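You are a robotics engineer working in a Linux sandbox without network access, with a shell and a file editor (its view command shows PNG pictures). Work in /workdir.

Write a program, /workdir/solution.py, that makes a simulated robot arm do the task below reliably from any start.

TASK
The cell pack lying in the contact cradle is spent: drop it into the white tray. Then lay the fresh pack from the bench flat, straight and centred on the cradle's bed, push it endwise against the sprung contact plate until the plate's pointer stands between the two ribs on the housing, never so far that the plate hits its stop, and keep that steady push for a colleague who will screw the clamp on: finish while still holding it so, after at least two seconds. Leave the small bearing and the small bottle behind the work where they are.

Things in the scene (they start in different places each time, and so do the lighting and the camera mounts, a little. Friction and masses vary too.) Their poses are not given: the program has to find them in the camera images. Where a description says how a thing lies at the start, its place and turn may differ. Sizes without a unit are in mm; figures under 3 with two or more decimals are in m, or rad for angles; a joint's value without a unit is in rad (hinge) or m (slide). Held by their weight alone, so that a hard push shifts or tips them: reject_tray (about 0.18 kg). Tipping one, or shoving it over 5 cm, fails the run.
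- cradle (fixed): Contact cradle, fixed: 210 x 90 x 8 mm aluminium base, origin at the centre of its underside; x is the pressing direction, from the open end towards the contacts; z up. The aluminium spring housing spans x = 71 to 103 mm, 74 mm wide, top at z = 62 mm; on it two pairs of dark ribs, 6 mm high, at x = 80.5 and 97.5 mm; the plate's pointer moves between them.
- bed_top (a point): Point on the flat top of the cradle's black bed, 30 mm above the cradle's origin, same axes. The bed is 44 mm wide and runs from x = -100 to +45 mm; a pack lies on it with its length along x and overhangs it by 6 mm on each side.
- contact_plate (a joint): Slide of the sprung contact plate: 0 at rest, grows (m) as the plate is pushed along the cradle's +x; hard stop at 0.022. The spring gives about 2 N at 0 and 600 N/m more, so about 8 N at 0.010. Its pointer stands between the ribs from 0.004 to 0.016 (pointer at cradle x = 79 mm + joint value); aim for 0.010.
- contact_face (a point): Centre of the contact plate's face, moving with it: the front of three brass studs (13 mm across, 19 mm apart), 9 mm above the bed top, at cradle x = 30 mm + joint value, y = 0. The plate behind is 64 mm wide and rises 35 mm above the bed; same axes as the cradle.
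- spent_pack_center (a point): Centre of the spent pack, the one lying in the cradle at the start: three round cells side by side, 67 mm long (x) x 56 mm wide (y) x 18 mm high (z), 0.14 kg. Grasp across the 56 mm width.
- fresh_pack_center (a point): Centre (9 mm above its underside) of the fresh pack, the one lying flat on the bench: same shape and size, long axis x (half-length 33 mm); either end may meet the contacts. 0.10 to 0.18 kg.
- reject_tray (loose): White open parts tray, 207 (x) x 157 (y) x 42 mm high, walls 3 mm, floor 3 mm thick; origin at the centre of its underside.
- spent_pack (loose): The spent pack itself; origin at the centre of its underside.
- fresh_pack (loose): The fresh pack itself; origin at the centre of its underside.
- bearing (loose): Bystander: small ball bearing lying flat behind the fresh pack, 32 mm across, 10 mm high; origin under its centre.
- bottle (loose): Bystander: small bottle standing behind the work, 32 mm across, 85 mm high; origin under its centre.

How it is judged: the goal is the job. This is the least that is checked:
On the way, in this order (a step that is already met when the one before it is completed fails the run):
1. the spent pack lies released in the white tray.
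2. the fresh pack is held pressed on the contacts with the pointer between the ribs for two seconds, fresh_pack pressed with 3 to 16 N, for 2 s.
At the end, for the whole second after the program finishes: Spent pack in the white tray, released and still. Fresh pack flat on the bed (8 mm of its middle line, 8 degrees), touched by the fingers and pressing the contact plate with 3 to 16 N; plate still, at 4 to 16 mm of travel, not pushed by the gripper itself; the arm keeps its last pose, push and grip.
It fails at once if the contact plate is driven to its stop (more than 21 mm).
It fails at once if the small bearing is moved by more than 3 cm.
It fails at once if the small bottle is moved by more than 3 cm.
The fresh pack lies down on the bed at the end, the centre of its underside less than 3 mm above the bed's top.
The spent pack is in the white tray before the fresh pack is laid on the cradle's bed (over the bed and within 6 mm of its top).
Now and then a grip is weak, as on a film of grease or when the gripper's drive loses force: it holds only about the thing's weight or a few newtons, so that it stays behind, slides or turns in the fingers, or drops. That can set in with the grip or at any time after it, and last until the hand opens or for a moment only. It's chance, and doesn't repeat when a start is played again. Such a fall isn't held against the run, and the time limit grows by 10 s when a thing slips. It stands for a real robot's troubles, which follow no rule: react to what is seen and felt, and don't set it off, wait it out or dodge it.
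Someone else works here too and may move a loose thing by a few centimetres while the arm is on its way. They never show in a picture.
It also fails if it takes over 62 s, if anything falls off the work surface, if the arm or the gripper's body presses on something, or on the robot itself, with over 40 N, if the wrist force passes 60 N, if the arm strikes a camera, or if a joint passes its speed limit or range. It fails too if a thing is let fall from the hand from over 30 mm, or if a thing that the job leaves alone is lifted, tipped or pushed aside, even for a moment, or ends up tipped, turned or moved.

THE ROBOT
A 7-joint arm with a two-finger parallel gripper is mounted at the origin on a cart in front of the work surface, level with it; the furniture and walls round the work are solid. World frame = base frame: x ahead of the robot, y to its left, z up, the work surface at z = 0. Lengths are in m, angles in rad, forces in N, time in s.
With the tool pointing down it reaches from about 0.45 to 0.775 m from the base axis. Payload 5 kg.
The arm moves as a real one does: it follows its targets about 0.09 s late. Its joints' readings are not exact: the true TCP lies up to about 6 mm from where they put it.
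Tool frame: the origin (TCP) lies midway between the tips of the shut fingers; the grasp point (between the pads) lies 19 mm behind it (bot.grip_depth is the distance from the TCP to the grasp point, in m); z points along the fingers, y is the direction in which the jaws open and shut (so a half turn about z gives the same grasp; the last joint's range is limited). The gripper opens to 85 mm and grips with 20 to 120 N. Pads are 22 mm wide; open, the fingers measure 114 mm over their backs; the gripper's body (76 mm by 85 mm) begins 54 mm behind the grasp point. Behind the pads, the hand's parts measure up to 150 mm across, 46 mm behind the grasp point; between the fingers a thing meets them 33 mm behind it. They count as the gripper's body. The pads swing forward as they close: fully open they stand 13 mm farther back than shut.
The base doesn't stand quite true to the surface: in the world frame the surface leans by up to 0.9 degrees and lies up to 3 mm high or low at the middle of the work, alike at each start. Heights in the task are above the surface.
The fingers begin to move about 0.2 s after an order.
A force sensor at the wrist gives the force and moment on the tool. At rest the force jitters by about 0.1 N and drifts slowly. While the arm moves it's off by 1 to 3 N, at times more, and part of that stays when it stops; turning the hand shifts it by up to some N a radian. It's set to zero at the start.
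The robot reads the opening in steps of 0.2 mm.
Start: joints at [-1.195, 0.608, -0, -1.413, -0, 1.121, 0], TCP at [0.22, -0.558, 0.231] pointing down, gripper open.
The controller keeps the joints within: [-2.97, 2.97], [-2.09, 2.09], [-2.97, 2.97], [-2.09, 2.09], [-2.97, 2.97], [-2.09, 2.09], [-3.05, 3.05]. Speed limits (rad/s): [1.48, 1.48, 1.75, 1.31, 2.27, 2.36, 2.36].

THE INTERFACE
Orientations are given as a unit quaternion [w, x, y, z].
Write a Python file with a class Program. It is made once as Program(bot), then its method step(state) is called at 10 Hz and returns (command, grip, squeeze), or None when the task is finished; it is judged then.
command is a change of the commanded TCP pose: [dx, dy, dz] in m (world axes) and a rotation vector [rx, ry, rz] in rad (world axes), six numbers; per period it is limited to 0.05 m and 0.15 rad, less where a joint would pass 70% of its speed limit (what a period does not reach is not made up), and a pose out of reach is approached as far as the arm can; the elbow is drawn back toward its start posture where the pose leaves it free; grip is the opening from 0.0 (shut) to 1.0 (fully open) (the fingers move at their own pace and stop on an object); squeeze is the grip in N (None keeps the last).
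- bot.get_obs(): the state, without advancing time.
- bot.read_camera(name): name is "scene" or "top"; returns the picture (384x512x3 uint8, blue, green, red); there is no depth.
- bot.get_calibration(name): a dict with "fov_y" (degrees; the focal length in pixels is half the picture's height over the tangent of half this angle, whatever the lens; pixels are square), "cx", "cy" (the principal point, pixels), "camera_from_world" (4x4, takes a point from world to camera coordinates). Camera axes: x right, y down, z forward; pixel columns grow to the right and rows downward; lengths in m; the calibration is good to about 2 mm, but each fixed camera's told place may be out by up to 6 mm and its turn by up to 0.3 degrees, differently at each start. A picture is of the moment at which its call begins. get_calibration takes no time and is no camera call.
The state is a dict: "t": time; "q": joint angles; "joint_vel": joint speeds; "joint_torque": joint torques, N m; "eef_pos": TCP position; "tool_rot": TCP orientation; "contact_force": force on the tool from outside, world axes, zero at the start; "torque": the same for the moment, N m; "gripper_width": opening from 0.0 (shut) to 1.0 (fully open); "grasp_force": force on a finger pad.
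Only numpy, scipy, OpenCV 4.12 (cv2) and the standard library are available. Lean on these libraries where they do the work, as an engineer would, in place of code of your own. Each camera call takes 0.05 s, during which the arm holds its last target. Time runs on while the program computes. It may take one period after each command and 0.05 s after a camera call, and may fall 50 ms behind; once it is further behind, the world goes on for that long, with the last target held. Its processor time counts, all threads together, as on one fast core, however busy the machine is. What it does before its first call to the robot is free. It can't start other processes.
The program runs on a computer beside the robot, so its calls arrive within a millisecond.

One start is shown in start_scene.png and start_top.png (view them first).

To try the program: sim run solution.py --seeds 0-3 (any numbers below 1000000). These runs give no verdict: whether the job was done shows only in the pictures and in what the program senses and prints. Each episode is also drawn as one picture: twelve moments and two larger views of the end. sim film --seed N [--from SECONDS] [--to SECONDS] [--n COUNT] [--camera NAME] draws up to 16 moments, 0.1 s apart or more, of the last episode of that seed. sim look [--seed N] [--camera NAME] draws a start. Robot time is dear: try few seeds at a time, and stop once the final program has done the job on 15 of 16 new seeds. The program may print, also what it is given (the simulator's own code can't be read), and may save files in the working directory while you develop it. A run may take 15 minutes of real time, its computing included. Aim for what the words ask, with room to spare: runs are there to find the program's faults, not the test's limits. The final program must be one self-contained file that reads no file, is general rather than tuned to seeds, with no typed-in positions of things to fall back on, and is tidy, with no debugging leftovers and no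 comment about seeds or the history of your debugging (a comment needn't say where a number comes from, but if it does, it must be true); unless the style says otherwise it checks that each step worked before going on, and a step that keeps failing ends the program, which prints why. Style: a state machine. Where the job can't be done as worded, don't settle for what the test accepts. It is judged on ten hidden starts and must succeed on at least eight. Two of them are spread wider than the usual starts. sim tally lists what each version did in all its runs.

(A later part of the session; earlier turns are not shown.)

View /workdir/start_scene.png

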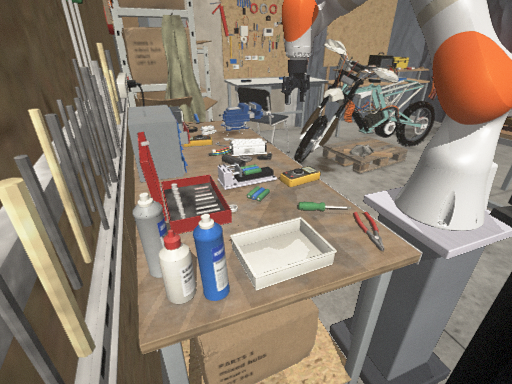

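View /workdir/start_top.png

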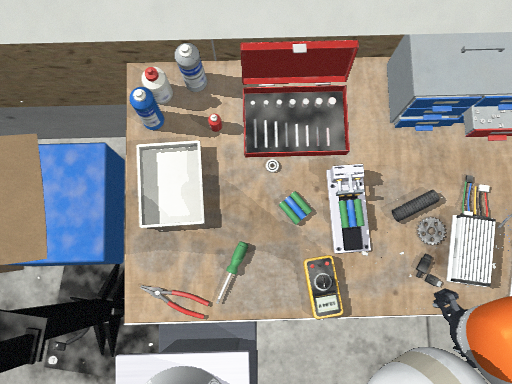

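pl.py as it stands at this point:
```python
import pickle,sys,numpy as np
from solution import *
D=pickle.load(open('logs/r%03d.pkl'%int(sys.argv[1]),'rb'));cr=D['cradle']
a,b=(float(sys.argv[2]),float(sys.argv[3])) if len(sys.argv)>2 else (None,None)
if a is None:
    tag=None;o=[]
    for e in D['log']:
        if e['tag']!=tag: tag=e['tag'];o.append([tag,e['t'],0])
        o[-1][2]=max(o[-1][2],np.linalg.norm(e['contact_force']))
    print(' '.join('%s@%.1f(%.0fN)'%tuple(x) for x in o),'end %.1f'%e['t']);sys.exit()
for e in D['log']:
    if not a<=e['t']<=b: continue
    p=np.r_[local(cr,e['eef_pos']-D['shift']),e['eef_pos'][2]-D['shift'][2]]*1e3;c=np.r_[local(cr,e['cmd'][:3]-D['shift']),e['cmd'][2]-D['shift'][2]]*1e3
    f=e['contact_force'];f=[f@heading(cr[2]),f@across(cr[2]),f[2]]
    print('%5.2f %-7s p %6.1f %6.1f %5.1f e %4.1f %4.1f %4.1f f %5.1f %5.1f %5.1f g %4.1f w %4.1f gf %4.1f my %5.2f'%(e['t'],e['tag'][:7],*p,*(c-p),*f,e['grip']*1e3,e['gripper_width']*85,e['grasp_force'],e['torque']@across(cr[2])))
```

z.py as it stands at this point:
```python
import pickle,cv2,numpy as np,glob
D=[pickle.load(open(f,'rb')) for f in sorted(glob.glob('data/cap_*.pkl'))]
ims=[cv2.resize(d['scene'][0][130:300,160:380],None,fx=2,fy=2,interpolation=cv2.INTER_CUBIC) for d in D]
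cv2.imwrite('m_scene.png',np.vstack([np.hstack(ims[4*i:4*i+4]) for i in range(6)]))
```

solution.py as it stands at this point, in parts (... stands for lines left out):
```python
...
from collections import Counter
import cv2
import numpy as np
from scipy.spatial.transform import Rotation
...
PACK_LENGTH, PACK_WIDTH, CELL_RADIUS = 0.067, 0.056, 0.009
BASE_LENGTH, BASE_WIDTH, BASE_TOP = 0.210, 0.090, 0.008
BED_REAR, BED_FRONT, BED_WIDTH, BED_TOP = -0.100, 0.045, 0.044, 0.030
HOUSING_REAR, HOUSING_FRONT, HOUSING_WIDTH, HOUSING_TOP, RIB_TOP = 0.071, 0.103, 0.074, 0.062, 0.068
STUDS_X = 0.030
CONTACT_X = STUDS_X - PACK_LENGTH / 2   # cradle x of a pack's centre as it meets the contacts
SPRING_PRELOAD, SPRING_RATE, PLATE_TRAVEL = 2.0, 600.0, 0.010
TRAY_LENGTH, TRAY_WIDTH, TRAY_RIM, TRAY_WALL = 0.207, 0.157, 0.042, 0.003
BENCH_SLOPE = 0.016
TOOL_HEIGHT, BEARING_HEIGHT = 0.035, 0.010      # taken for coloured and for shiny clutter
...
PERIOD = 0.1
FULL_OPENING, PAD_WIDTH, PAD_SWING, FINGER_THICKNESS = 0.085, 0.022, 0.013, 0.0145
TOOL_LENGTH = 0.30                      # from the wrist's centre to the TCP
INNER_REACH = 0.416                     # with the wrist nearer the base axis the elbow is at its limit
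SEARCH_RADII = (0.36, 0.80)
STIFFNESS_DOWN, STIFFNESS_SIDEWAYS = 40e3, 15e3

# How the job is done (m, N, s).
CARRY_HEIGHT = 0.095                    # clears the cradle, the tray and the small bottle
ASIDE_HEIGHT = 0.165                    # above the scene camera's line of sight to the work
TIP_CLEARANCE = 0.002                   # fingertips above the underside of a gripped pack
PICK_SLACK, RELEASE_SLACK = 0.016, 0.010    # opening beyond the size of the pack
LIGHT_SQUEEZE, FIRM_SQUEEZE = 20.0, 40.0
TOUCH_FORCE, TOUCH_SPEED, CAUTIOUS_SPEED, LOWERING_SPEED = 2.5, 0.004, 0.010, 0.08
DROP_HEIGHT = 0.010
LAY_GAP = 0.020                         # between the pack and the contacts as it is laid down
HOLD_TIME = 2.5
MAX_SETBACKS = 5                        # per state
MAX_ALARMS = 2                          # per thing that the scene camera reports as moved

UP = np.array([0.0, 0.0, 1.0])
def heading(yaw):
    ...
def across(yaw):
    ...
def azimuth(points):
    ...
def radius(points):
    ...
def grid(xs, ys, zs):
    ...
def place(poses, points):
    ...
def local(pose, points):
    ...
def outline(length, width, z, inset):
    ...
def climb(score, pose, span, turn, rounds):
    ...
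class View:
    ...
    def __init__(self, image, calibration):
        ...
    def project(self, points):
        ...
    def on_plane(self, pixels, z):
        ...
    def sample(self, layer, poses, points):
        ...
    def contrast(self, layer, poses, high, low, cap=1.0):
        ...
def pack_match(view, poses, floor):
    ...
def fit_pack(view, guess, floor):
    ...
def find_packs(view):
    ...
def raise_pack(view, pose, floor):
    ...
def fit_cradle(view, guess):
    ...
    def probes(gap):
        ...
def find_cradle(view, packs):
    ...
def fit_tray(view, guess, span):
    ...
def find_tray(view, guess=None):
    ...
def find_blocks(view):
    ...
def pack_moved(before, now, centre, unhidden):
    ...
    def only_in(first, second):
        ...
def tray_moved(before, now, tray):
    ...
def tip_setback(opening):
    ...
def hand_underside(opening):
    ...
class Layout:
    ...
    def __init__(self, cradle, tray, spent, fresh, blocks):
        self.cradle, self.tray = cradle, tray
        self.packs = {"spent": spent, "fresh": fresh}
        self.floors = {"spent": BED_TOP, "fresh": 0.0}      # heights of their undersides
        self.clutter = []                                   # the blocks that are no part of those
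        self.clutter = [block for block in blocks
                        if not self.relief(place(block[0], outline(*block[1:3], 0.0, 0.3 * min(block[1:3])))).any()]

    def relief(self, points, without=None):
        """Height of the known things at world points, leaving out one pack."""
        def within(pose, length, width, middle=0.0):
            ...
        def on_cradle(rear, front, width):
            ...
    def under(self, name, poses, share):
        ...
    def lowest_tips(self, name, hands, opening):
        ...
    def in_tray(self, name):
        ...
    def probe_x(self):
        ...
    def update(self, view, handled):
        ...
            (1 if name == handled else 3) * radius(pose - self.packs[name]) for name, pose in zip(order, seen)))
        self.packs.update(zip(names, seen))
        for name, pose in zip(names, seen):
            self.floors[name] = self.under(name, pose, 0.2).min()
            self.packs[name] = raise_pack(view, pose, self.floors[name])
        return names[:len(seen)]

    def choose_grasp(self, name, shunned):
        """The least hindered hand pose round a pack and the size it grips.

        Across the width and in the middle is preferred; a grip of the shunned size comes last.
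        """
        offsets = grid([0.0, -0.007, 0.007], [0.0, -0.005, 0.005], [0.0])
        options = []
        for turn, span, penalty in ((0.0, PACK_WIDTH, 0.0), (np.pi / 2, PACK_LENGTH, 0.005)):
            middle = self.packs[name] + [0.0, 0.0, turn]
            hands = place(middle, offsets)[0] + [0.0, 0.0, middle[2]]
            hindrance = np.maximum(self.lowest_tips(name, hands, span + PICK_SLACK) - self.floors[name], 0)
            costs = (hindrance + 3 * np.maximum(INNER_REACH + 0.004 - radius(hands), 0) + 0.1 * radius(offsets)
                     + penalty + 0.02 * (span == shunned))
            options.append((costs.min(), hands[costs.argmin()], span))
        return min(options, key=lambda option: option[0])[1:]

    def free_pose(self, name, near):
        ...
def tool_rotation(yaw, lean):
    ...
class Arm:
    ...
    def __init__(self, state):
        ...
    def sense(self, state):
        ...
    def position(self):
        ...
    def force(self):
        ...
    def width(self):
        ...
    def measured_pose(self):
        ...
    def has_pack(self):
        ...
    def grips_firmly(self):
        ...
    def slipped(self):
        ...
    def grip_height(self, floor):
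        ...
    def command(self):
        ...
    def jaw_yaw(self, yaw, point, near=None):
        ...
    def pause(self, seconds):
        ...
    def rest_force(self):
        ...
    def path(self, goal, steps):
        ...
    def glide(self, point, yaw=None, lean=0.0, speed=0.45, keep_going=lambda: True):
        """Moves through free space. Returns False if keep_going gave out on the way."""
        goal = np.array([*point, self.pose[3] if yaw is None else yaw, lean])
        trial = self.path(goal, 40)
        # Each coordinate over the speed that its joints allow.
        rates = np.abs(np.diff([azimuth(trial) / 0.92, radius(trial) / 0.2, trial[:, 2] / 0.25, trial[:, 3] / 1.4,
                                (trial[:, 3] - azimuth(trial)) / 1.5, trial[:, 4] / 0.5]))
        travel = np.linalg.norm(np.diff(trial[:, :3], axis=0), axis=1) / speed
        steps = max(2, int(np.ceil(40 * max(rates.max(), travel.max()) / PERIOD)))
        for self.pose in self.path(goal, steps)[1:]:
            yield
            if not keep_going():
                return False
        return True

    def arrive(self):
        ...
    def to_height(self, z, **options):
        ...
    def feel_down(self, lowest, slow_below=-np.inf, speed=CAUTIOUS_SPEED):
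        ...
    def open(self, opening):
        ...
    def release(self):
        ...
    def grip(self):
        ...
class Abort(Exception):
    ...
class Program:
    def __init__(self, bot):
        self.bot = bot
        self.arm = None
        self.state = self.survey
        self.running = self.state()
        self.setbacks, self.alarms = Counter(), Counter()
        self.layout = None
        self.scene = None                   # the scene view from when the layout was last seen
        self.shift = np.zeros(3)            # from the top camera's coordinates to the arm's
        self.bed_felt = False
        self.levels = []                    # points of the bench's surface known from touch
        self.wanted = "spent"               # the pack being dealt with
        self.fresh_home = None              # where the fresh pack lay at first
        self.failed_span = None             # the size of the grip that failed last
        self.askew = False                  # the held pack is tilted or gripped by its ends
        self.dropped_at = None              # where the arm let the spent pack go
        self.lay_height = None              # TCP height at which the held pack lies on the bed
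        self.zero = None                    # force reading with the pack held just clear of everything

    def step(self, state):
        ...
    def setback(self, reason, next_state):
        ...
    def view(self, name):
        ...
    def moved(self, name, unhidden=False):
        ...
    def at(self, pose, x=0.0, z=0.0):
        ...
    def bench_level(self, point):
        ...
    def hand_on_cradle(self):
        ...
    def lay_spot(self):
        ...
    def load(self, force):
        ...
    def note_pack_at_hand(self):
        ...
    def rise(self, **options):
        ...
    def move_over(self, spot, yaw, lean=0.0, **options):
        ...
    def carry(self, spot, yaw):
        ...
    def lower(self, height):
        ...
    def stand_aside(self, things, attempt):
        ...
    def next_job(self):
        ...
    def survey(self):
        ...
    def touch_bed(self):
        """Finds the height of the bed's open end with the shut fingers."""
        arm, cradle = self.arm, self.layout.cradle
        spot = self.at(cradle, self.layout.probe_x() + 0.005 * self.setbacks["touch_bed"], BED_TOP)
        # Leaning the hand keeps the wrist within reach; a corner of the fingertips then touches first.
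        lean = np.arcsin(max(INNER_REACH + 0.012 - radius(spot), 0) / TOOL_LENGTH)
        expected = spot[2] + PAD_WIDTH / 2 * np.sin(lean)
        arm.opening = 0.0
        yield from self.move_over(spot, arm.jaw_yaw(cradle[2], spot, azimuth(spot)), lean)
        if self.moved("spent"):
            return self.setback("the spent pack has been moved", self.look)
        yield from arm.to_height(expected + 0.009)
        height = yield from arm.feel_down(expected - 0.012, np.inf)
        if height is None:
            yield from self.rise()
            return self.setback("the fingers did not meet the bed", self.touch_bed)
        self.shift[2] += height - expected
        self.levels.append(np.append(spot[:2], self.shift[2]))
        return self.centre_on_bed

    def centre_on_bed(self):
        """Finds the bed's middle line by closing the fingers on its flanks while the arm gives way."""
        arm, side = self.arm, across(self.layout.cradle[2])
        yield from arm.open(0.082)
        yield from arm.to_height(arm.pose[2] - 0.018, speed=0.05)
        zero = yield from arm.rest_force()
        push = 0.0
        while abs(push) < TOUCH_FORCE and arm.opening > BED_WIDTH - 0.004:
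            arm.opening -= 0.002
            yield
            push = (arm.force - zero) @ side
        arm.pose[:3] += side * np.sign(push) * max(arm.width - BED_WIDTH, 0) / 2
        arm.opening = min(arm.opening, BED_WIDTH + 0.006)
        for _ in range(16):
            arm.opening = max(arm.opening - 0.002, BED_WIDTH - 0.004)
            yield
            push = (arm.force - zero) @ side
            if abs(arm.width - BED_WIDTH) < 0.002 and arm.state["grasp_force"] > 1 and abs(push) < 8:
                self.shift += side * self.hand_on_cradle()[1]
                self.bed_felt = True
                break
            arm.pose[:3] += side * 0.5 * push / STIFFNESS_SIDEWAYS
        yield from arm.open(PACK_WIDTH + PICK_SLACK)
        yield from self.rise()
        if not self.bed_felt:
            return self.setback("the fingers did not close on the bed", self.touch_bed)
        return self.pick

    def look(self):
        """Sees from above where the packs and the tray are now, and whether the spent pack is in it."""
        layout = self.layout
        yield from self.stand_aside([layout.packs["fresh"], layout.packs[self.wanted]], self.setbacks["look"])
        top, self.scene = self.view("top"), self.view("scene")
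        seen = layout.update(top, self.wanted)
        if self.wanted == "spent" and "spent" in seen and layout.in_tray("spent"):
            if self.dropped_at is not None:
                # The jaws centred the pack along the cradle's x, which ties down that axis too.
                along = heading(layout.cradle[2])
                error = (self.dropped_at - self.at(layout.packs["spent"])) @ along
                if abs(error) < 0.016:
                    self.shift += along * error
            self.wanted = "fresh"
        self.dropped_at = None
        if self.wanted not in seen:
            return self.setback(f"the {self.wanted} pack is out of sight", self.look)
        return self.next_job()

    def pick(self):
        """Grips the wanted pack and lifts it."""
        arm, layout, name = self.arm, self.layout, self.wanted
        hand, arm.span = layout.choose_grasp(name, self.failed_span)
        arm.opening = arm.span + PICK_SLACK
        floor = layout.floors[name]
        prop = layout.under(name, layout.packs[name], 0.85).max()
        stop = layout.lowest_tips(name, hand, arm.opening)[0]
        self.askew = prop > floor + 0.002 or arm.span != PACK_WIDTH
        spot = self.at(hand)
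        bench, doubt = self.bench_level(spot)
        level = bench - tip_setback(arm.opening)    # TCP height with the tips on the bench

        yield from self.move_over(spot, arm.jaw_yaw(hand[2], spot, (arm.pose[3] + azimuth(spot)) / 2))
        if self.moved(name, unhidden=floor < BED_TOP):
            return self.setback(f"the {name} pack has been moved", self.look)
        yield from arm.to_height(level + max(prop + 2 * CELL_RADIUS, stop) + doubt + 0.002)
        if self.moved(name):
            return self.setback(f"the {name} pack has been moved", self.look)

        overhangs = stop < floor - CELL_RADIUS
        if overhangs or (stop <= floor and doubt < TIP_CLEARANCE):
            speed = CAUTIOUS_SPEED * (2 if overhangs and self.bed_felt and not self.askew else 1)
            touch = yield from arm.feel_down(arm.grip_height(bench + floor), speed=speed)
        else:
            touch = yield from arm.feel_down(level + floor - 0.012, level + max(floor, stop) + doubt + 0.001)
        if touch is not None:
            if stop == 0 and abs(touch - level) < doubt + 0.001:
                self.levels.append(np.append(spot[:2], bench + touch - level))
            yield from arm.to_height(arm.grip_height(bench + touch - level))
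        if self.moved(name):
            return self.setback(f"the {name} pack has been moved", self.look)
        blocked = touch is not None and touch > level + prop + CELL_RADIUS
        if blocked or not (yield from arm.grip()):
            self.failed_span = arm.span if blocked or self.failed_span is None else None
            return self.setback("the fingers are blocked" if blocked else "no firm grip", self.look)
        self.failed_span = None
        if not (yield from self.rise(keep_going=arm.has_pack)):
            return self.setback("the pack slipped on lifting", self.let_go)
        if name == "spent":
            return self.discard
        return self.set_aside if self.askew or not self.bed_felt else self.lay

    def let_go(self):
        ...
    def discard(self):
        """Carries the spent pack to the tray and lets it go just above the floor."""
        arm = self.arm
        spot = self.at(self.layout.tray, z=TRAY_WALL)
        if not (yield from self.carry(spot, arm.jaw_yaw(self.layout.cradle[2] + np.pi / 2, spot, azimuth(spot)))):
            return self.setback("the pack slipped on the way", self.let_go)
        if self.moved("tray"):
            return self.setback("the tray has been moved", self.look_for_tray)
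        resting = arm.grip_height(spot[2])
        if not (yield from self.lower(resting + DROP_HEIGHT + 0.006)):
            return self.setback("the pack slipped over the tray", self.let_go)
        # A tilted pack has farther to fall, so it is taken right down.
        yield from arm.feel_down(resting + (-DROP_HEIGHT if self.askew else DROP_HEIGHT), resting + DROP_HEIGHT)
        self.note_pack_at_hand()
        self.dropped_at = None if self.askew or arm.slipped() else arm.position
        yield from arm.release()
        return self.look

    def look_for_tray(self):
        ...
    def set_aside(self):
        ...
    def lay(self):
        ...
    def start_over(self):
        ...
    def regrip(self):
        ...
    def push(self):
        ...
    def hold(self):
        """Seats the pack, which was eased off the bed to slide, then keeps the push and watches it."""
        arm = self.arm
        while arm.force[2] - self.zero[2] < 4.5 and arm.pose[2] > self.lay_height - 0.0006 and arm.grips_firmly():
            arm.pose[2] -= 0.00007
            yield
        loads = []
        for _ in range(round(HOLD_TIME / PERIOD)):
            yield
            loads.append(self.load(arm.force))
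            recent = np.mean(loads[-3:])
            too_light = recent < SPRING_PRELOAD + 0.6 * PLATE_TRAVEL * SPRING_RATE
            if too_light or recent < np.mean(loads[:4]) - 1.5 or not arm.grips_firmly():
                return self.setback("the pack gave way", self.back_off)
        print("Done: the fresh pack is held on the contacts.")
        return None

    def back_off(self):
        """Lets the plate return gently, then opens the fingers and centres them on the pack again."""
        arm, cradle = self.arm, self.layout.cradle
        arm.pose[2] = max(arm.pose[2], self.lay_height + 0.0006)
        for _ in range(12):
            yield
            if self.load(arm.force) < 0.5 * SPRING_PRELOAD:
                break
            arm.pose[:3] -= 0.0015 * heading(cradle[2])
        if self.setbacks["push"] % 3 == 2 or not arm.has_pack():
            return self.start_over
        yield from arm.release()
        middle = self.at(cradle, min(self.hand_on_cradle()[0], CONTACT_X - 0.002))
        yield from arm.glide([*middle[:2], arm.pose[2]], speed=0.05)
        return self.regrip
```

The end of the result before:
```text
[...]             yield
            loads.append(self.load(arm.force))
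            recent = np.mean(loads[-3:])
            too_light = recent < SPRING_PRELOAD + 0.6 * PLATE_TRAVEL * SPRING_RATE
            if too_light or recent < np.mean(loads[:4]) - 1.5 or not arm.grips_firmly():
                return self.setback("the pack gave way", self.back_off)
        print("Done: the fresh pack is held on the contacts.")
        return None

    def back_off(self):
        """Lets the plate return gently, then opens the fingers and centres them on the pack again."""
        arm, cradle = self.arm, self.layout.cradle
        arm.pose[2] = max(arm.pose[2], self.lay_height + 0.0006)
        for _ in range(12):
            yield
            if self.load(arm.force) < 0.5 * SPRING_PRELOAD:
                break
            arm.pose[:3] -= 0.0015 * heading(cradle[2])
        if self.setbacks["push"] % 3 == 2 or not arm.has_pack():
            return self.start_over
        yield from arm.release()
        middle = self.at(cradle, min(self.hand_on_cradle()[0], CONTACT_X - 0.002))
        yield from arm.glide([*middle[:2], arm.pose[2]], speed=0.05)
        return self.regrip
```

```bash
cd /workdir; python3 - <<'E'
s=open('solution.py').read()
def rep(a,b):
    global s
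    assert s.count(a)==1,a
    s=s.replace(a,b)
rep('''        for self.pose in self.path(goal, steps)[1:]:
''','''        for pose in self.path(goal, steps)[1:]:
            self.pose = pose
''')
rep("def choose_grasp(self, name, shunned):","def choose_grasp(self, name, slack, shunned):")
rep('''"""The least hindered hand pose round a pack and the size it grips.''','''"""The least hindered hand pose round a pack, the size it grips and the opening for it.''')
rep('''            hindrance = np.maximum(self.lowest_tips(name, hands, span + PICK_SLACK) - self.floors[name], 0)
''','''            opening = min(span + slack, FULL_OPENING)
            hindrance = np.maximum(self.lowest_tips(name, hands, opening) - self.floors[name], 0)
''')
rep("hands[costs.argmin()], span))","hands[costs.argmin()], span, opening))")
rep('''        hand, arm.span = layout.choose_grasp(name, self.failed_span)
        arm.opening = arm.span + PICK_SLACK
        floor = layout.floors[name]
        prop = layout.under(name, layout.packs[name], 0.85).max()
        stop = layout.lowest_tips(name, hand, arm.opening)[0]
        self.askew = prop > floor + 0.002 or arm.span != PACK_WIDTH
''','''        slack = PICK_SLACK if self.bed_felt and self.drop_seen else WIDE_SLACK
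        hand, arm.span, arm.opening = layout.choose_grasp(name, slack, self.failed_span)
        floor = layout.floors[name]
        prop = layout.under(name, layout.packs[name], 0.85).max()   # the highest thing it may lean on
        stop = layout.lowest_tips(name, hand, arm.opening)[0]
        self.tilted = prop > floor + 0.002
''')
rep('''PICK_SLACK, RELEASE_SLACK = 0.016, 0.010    # opening beyond the size of the pack
''','''PICK_SLACK, RELEASE_SLACK = 0.016, 0.010        # opening beyond the size of the pack
WIDE_SLACK = 0.028                      # likewise, until camera and arm are tied together both ways
''')
rep("self.bed_felt and not self.askew else 1","self.bed_felt and not self.tilted else 1")
rep("self.failed_span = arm.span if blocked or self.failed_span is None else None","self.failed_span = arm.span")
rep("        return self.set_aside if self.askew or not self.bed_felt else self.lay","        return self.lay if self.bed_felt and arm.span == PACK_WIDTH and not self.tilted else self.set_aside")
rep("-DROP_HEIGHT if self.askew else","-DROP_HEIGHT if self.tilted else")
rep("None if self.askew or arm.slipped() else arm.position","arm.position if arm.has_pack() and not self.tilted else None")
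rep("self.askew = False                  # the held pack is tilted or gripped by its ends","self.tilted = False                 # the held pack may have been leaning when gripped")
rep('''        self.bed_felt = False
''','''        self.bed_felt = False               # the shift is known upwards and across the cradle
        self.drop_seen = False              # the shift is known along the cradle
''')
rep('''                if abs(error) < 0.016:
                    self.shift += along * error
''','''                if abs(error) < 0.02:
                    self.shift += along * error
                    self.drop_seen = True
''')
rep('''        spot = self.at(cradle, self.layout.probe_x() + 0.005 * self.setbacks["touch_bed"], BED_TOP)
''','''        # Missing the bed means being behind it; failing to close on it means catching the spent pack.
        nudge = 0.005 * (self.setbacks["touch_bed"] - self.setbacks["centre_on_bed"])
        spot = self.at(cradle, self.layout.probe_x() + nudge, BED_TOP)
''')
rep("        yield from arm.open(PACK_WIDTH + PICK_SLACK)\n        yield from self.rise()","        yield from arm.open(PACK_WIDTH + PICK_SLACK)\n        yield from self.rise()")
rep('''        self.clutter = []                                   # the blocks that are no part of those
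        self.clutter = [block for block in blocks
                        if not self.relief(place(block[0], outline(*block[1:3], 0.0, 0.3 * min(block[1:3])))).any()]
''','''        self.clutter = []                                   # the blocks that are no part of those
        for pose, length, width, height in blocks:
            core = place(pose, outline(length, width, 0.0, 0.3 * min(length, width)))
            if not self.relief(core).any():
                self.clutter.append((pose, length, width, height))
''')
rep('''        if self.setbacks["push"] % 3 == 2 or not arm.has_pack():
            return self.start_over
''','''        if self.setbacks["push"] > 1 or not arm.has_pack():
            return self.start_over
''')
rep('''        """Lets the plate return gently, then opens the fingers and centres them on the pack again."""''','''        """Lets the plate return gently, then centres the open fingers on the pack or starts over."""''')
rep("SPRING_PRELOAD + 0.6 * PLATE_TRAVEL","SPRING_PRELOAD + 0.65 * PLATE_TRAVEL")
open('solution.py','w').write(s)
E
cat > t5.py <<'E'
import pickle,glob
from solution import *
miss=Counter();n=0
for f in sorted(glob.glob('data/cap_*.pkl')):
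    d=pickle.load(open(f,'rb'))
    v=View(d['top'][0],d['top_cal']); s=View(d['scene'][0],d['scene_cal']); pk=find_packs(v); cr=find_cradle(v,pk)
    fp=max(pk,key=lambda p:radius(p-cr)); c=np.array([*fp[:2],.009]); n+=1
    ring=s.project(place(fp,outline(.09,.08,.009,0))[0]); m=np.zeros(s.blue.shape,np.uint8); cv2.fillConvexPoly(m,cv2.convexHull(ring.astype(np.int32)),1)
    m&=cv2.dilate(((s.green+s.blue)>.3).astype(np.uint8),None)
    bg=cv2.inpaint(d['scene'][0],cv2.dilate(m,None),3,cv2.INPAINT_TELEA)
    for a in range(4):
        dp=s.project(c+.02*heading(a*np.pi/2))-s.project(c); M=np.float32([[1,0,dp[0]],[0,1,dp[1]]])
        im=np.where(cv2.warpAffine(m,M,(512,384))[...,None]>0,cv2.warpAffine(d['scene'][0],M,(512,384)),bg)
        if not pack_moved(s,View(im,d['scene_cal']),c,True): miss[a]+=1
print(n,'starts; missed 20 mm shifts by direction',dict(miss))
E
python3 t5.py
cat > weak.py <<'E'

_Logged = Program
class Program(_Logged):
    _on=None
    def step(self, st):
        if self._on and FAKE: st=dict(st,grasp_force=42.0,gripper_width=0.63)
        r=super().step(st)
        if r is None: return r
        if self._on is None and self.state.__name__=='push' and self.zero is not None and self.load(self.arm.force)>LOAD: self._on=True; print('WEAK %.1f'%st['t'])
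        if self._on and r[1]>0: self._on=False
        return (r[0],0.655,r[2]) if self._on else r
E
(cat solution.py wrap.py measure.py; sed 's/FAKE/False/; s/LOAD/4.5/' weak.py) > devi.py; sim run devi.py --seeds 14 | grep -v drawn
(cat solution.py wrap.py measure.py; sed 's/FAKE/True/; s/LOAD/1.5/' weak.py) > devi.py; sim run devi.py --seeds 15| grep -v drawn; python3 pl.py 20; python3 pl.py 21
```

```text
88 starts; missed 20 mm shifts by direction {1: 8, 3: 8, 2: 2}
seed 14: ran (52.43 s, 0.43 s of it while the program computed)
  peaks (forces smoothed over 0.04 s; joint_speed as a share of its limit): {'wrist_N': 17.76, 'joint_speed': 0.58}
  printed:
    /workdir/logs/r020.pkl
    14.8 s, discard: the tray has been moved
    16.8 s, discard: the tray has been moved
    WEAK 38.3
    38.6 s, push: the grip went weak
    Pushing with 7.8 N at 9.3 mm past the first contact.
    Done: the fresh pack is held on the contacts.
    held until 47.8
    MEASURE lateral 0.7 yaw 1.9  pack-hand x -8.6  nose gap 4.6 => travel 9.4
    shift [10.4 -5.1  3. ] cradle [ 0.469 -0.411  0.103]
1 run
seed 15: ran (59.46 s, 0.46 s of it while the program computed)
  peaks (forces smoothed over 0.04 s; joint_speed as a share of its limit): {'wrist_N': 20.3, 'joint_speed': 0.6}
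  printed:
    /workdir/logs/r021.pkl
    WEAK 35.2
    36.4 s, push: 0.3 N at 9.8 mm past the first contact does not fit the spring
    40.1 s, regrip: the pack was not felt on the bed
    Pushing with 8.8 N at 9.2 mm past the first contact.
    Done: the fresh pack is held on the contacts.
    held until 55.4
    MEASURE lateral 0.1 yaw 0.4  pack-hand x 0.1  nose gap 3.9 => travel 10.1
    shift [ 1.7 -4.5 -1.5] cradle [ 0.505 -0.063  6.149]
1 run
survey@0.0(0N) touch_bed@0.5(4N) centre_on_bed@4.4(11N) pick@9.3(7N) discard@12.2(3N) look_for_tray@14.9(4N) discard@15.9(3N) look_for_tray@17.0(3N) discard@18.0(3N) look@21.6(3N) pick@23.2(9N) lay@31.8(11N) push@35.6(6N) back_off@38.7(1N) regrip@39.4(13N) push@41.6(8N) hold@45.2(9N) measure@47.9(6N) end 50.9
survey@0.0(0N) touch_bed@0.5(21N) centre_on_bed@6.4(13N) pick@11.2(7N) discard@14.3(2N) look@18.9(2N) pick@20.8(16N) lay@27.3(3N) push@33.1(7N) back_off@36.5(1N) regrip@37.2(18N) start_over@40.2(2N) look@40.5(3N) pick@42.1(10N) lay@45.5(15N) push@49.1(11N) hold@53.0(11N) measure@55.5(8N) end 58.0
```

```bash
cd /workdir; python3 pl.py 21 37.4 40.3 | awk 'NR%2==0'; cat > t6.py <<'E'
import pickle,glob
from solution import *
mx=[]
for f in sorted(glob.glob('logs/*.pkl')):
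    D=pickle.load(open(f,'rb')); V=[(t,tag,name,View(im,cal)) for t,tag,name,im,cal in D['views']]; tr=None
    for i,(t,tag,name,v) in enumerate(V):
        if name=='top':
            x=find_tray(v,tr); tr=tr if x is None else x
            if tag!='look_for_tray': pk=find_packs(v)
        elif tag in('survey','look','look_for_tray'): ref=v
        elif tag=='discard':
            nxt=next((find_tray(w,tr) for _,_,n,w in V[i:] if n=='top'),None)
            old,s0=fit_tray(ref,tr,.02); new,s1=fit_tray(v,old,.04); _,s2=fit_tray(v,old,.004)
            print(f[-7:-4],'true %4.0f'%(radius(nxt-tr)*1e3 if nxt is not None else -1),'seen',((new-old)[:2]*1e3).round(),'ref %.2f best %.2f local %.2f gain %.2f'%(s0,s1,s2,s1-s2))
        elif tag=='pick':
            e=min(D['log'],key=lambda e:abs(e['t']-t)); c=min(pk,key=lambda p:radius(p-e['eef_pos']))
            ring = place([c[0], c[1], 0.0], outline(0.13, 0.13, .02, 0.0))[0]
            window = np.zeros(v.blue.shape, np.uint8); cv2.fillConvexPoly(window, cv2.convexHull(v.project(ring).astype(np.int32)), 1)
            mx.append(int(sum(np.count_nonzero(window & (one > 0.7) & (cv2.dilate(other, None) < 0.2)) for one, other in ((v.green, ref.green), (v.blue, ref.blue)))))
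print(len(mx),sorted(mx)[-10:])
E
python3 t6.py
```

```text
37.50 regrip  p   -5.5   -0.0  29.2 e -0.0  0.0 -0.5 f  -0.2   0.0   0.9 g 66.0 w 65.9 gf  0.0 my -0.02
37.70 regrip  p   -5.5    0.0  28.7 e  0.0 -0.0 -0.0 f  -0.2  -0.3   0.7 g  0.0 w 65.9 gf  0.0 my -0.01
37.90 regrip  p   -5.5   -0.0  28.9 e -0.0  0.0 -0.2 f  -2.0  -0.3  10.4 g  0.0 w 54.3 gf 19.1 my  0.46
38.10 regrip  p   -5.5    0.0  29.9 e  0.0 -0.0  0.8 f   0.0  -0.0  -0.6 g  0.0 w 53.5 gf 42.1 my -0.00
38.30 regrip  p   -8.6    0.0  30.7 e -2.8 -0.0  0.0 f  -0.2  -0.1  -0.8 g  0.0 w 53.5 gf 43.1 my -0.03
38.50 regrip  p  -13.3   -0.0  30.7 e -0.2  0.0 -0.0 f  -0.6   0.1   0.3 g  0.0 w 54.7 gf  8.9 my -0.04
38.70 regrip  p  -13.5   -0.0  30.6 e -0.0  0.0 -0.3 f  -0.7  -0.5   1.3 g  0.0 w 54.7 gf  8.8 my -0.06
38.90 regrip  p  -13.5   -0.0  29.8 e -0.0  0.0 -0.3 f  -0.5  -0.2   0.7 g  0.0 w 54.7 gf  8.8 my -0.04
39.10 regrip  p  -13.5   -0.0  29.0 e -0.0  0.0 -0.3 f  -0.4  -0.2   0.8 g  0.0 w 54.7 gf  8.9 my -0.03
39.30 regrip  p  -13.5   -0.0  28.2 e -0.0  0.0 -0.3 f   0.1  -0.1   1.6 g  0.0 w 54.7 gf  8.7 my -0.01
39.50 regrip  p  -13.5   -0.0  27.4 e -0.0  0.0 -0.3 f  -0.2  -0.4   1.2 g  0.0 w 54.7 gf  8.9 my -0.04
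39.70 regrip  p  -13.5   -0.0  26.6 e -0.0  0.0 -0.3 f  -0.7  -0.2   1.4 g  0.0 w 54.7 gf  9.0 my -0.03
39.90 regrip  p  -13.5   -0.0  25.8 e -0.0  0.0 -0.3 f  -0.4  -0.4   1.7 g  0.0 w 54.7 gf  8.9 my -0.05
40.10 regrip  p  -13.5   -0.0  25.0 e -0.0  0.0 -0.3 f  -0.4  -0.3   1.3 g  0.0 w 54.7 gf  8.9 my -0.01
40.30 start_o p  -13.5   -0.0  24.7 e -0.0  0.0 -0.0 f  -0.4  -0.5   1.4 g 66.0 w 54.7 gf  8.8 my -0.03
000 true    0 seen [0. 3.] ref 0.62 best 0.41 local 0.42 gain -0.00
001 true    0 seen [-3.  1.] ref 0.65 best 0.47 local 0.48 gain -0.01
002 true    0 seen [0. 0.] ref 0.68 best 0.52 local 0.52 gain -0.00
003 true    0 seen [1. 0.] ref 0.78 best 0.66 local 0.66 gain -0.00
004 true   18 seen [-7. 18.] ref 0.64 best 0.74 local 0.45 gain 0.29
004 true    0 seen [ 3. -1.] ref 0.48 best 0.66 local 0.67 gain -0.00
005 true   25 seen [-12.  22.] ref 0.82 best 0.54 local 0.08 gain 0.45
005 true    0 seen [1. 0.] ref 0.65 best 0.60 local 0.60 gain -0.00
006 true    0 seen [0. 1.] ref 0.60 best 0.50 local 0.50 gain -0.00
007 true    0 seen [0. 0.] ref 0.78 best 0.64 local 0.64 gain -0.00
008 true    0 seen [-1.  0.] ref 0.61 best 0.60 local 0.60 gain -0.00
009 true   14 seen [16. 12.] ref 0.70 best 0.46 local 0.23 gain 0.23
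009 true    0 seen [-1.  9.] ref 0.52 best 0.49 local 0.48 gain 0.01
010 true    0 seen [3. 2.] ref 0.69 best 0.43 local 0.43 gain -0.01
011 true    0 seen [0. 0.] ref 0.70 best 0.61 local 0.61 gain -0.00
012 true   16 seen [  3. -20.] ref 0.68 best 0.31 local 0.25 gain 0.06
012 true    1 seen [1. 5.] ref 0.55 best 0.43 local 0.44 gain -0.01
013 true   22 seen [-19. -11.] ref 0.71 best 0.58 local 0.31 gain 0.27
013 true    0 seen [1. 0.] ref 0.58 best 0.57 local 0.57 gain 0.00
015 true    0 seen [0. 1.] ref 0.64 best 0.64 local 0.64 gain -0.00
017 true   32 seen [-16. -27.] ref 0.84 best 0.57 local 0.22 gain 0.34
017 true    0 seen [1. 1.] ref 0.81 best 0.63 local 0.63 gain -0.00
018 true    0 seen [0. 0.] ref 0.66 best 0.66 local 0.66 gain -0.00
019 true   24 seen [-15. -17.] ref 0.62 best 0.42 local 0.22 gain 0.20
019 true    0 seen [1. 3.] ref 0.64 best 0.54 local 0.55 gain -0.00
020 true    0 seen [ 1. 28.] ref 0.69 best 0.35 local 0.29 gain 0.06
020 true    0 seen [ 1. 28.] ref 0.64 best 0.33 local 0.29 gain 0.03
021 true    0 seen [ 0. -3.] ref 0.65 best 0.58 local 0.58 gain -0.00
150 [0, 0, 0, 0, 0, 0, 0, 0, 0, 22]
```

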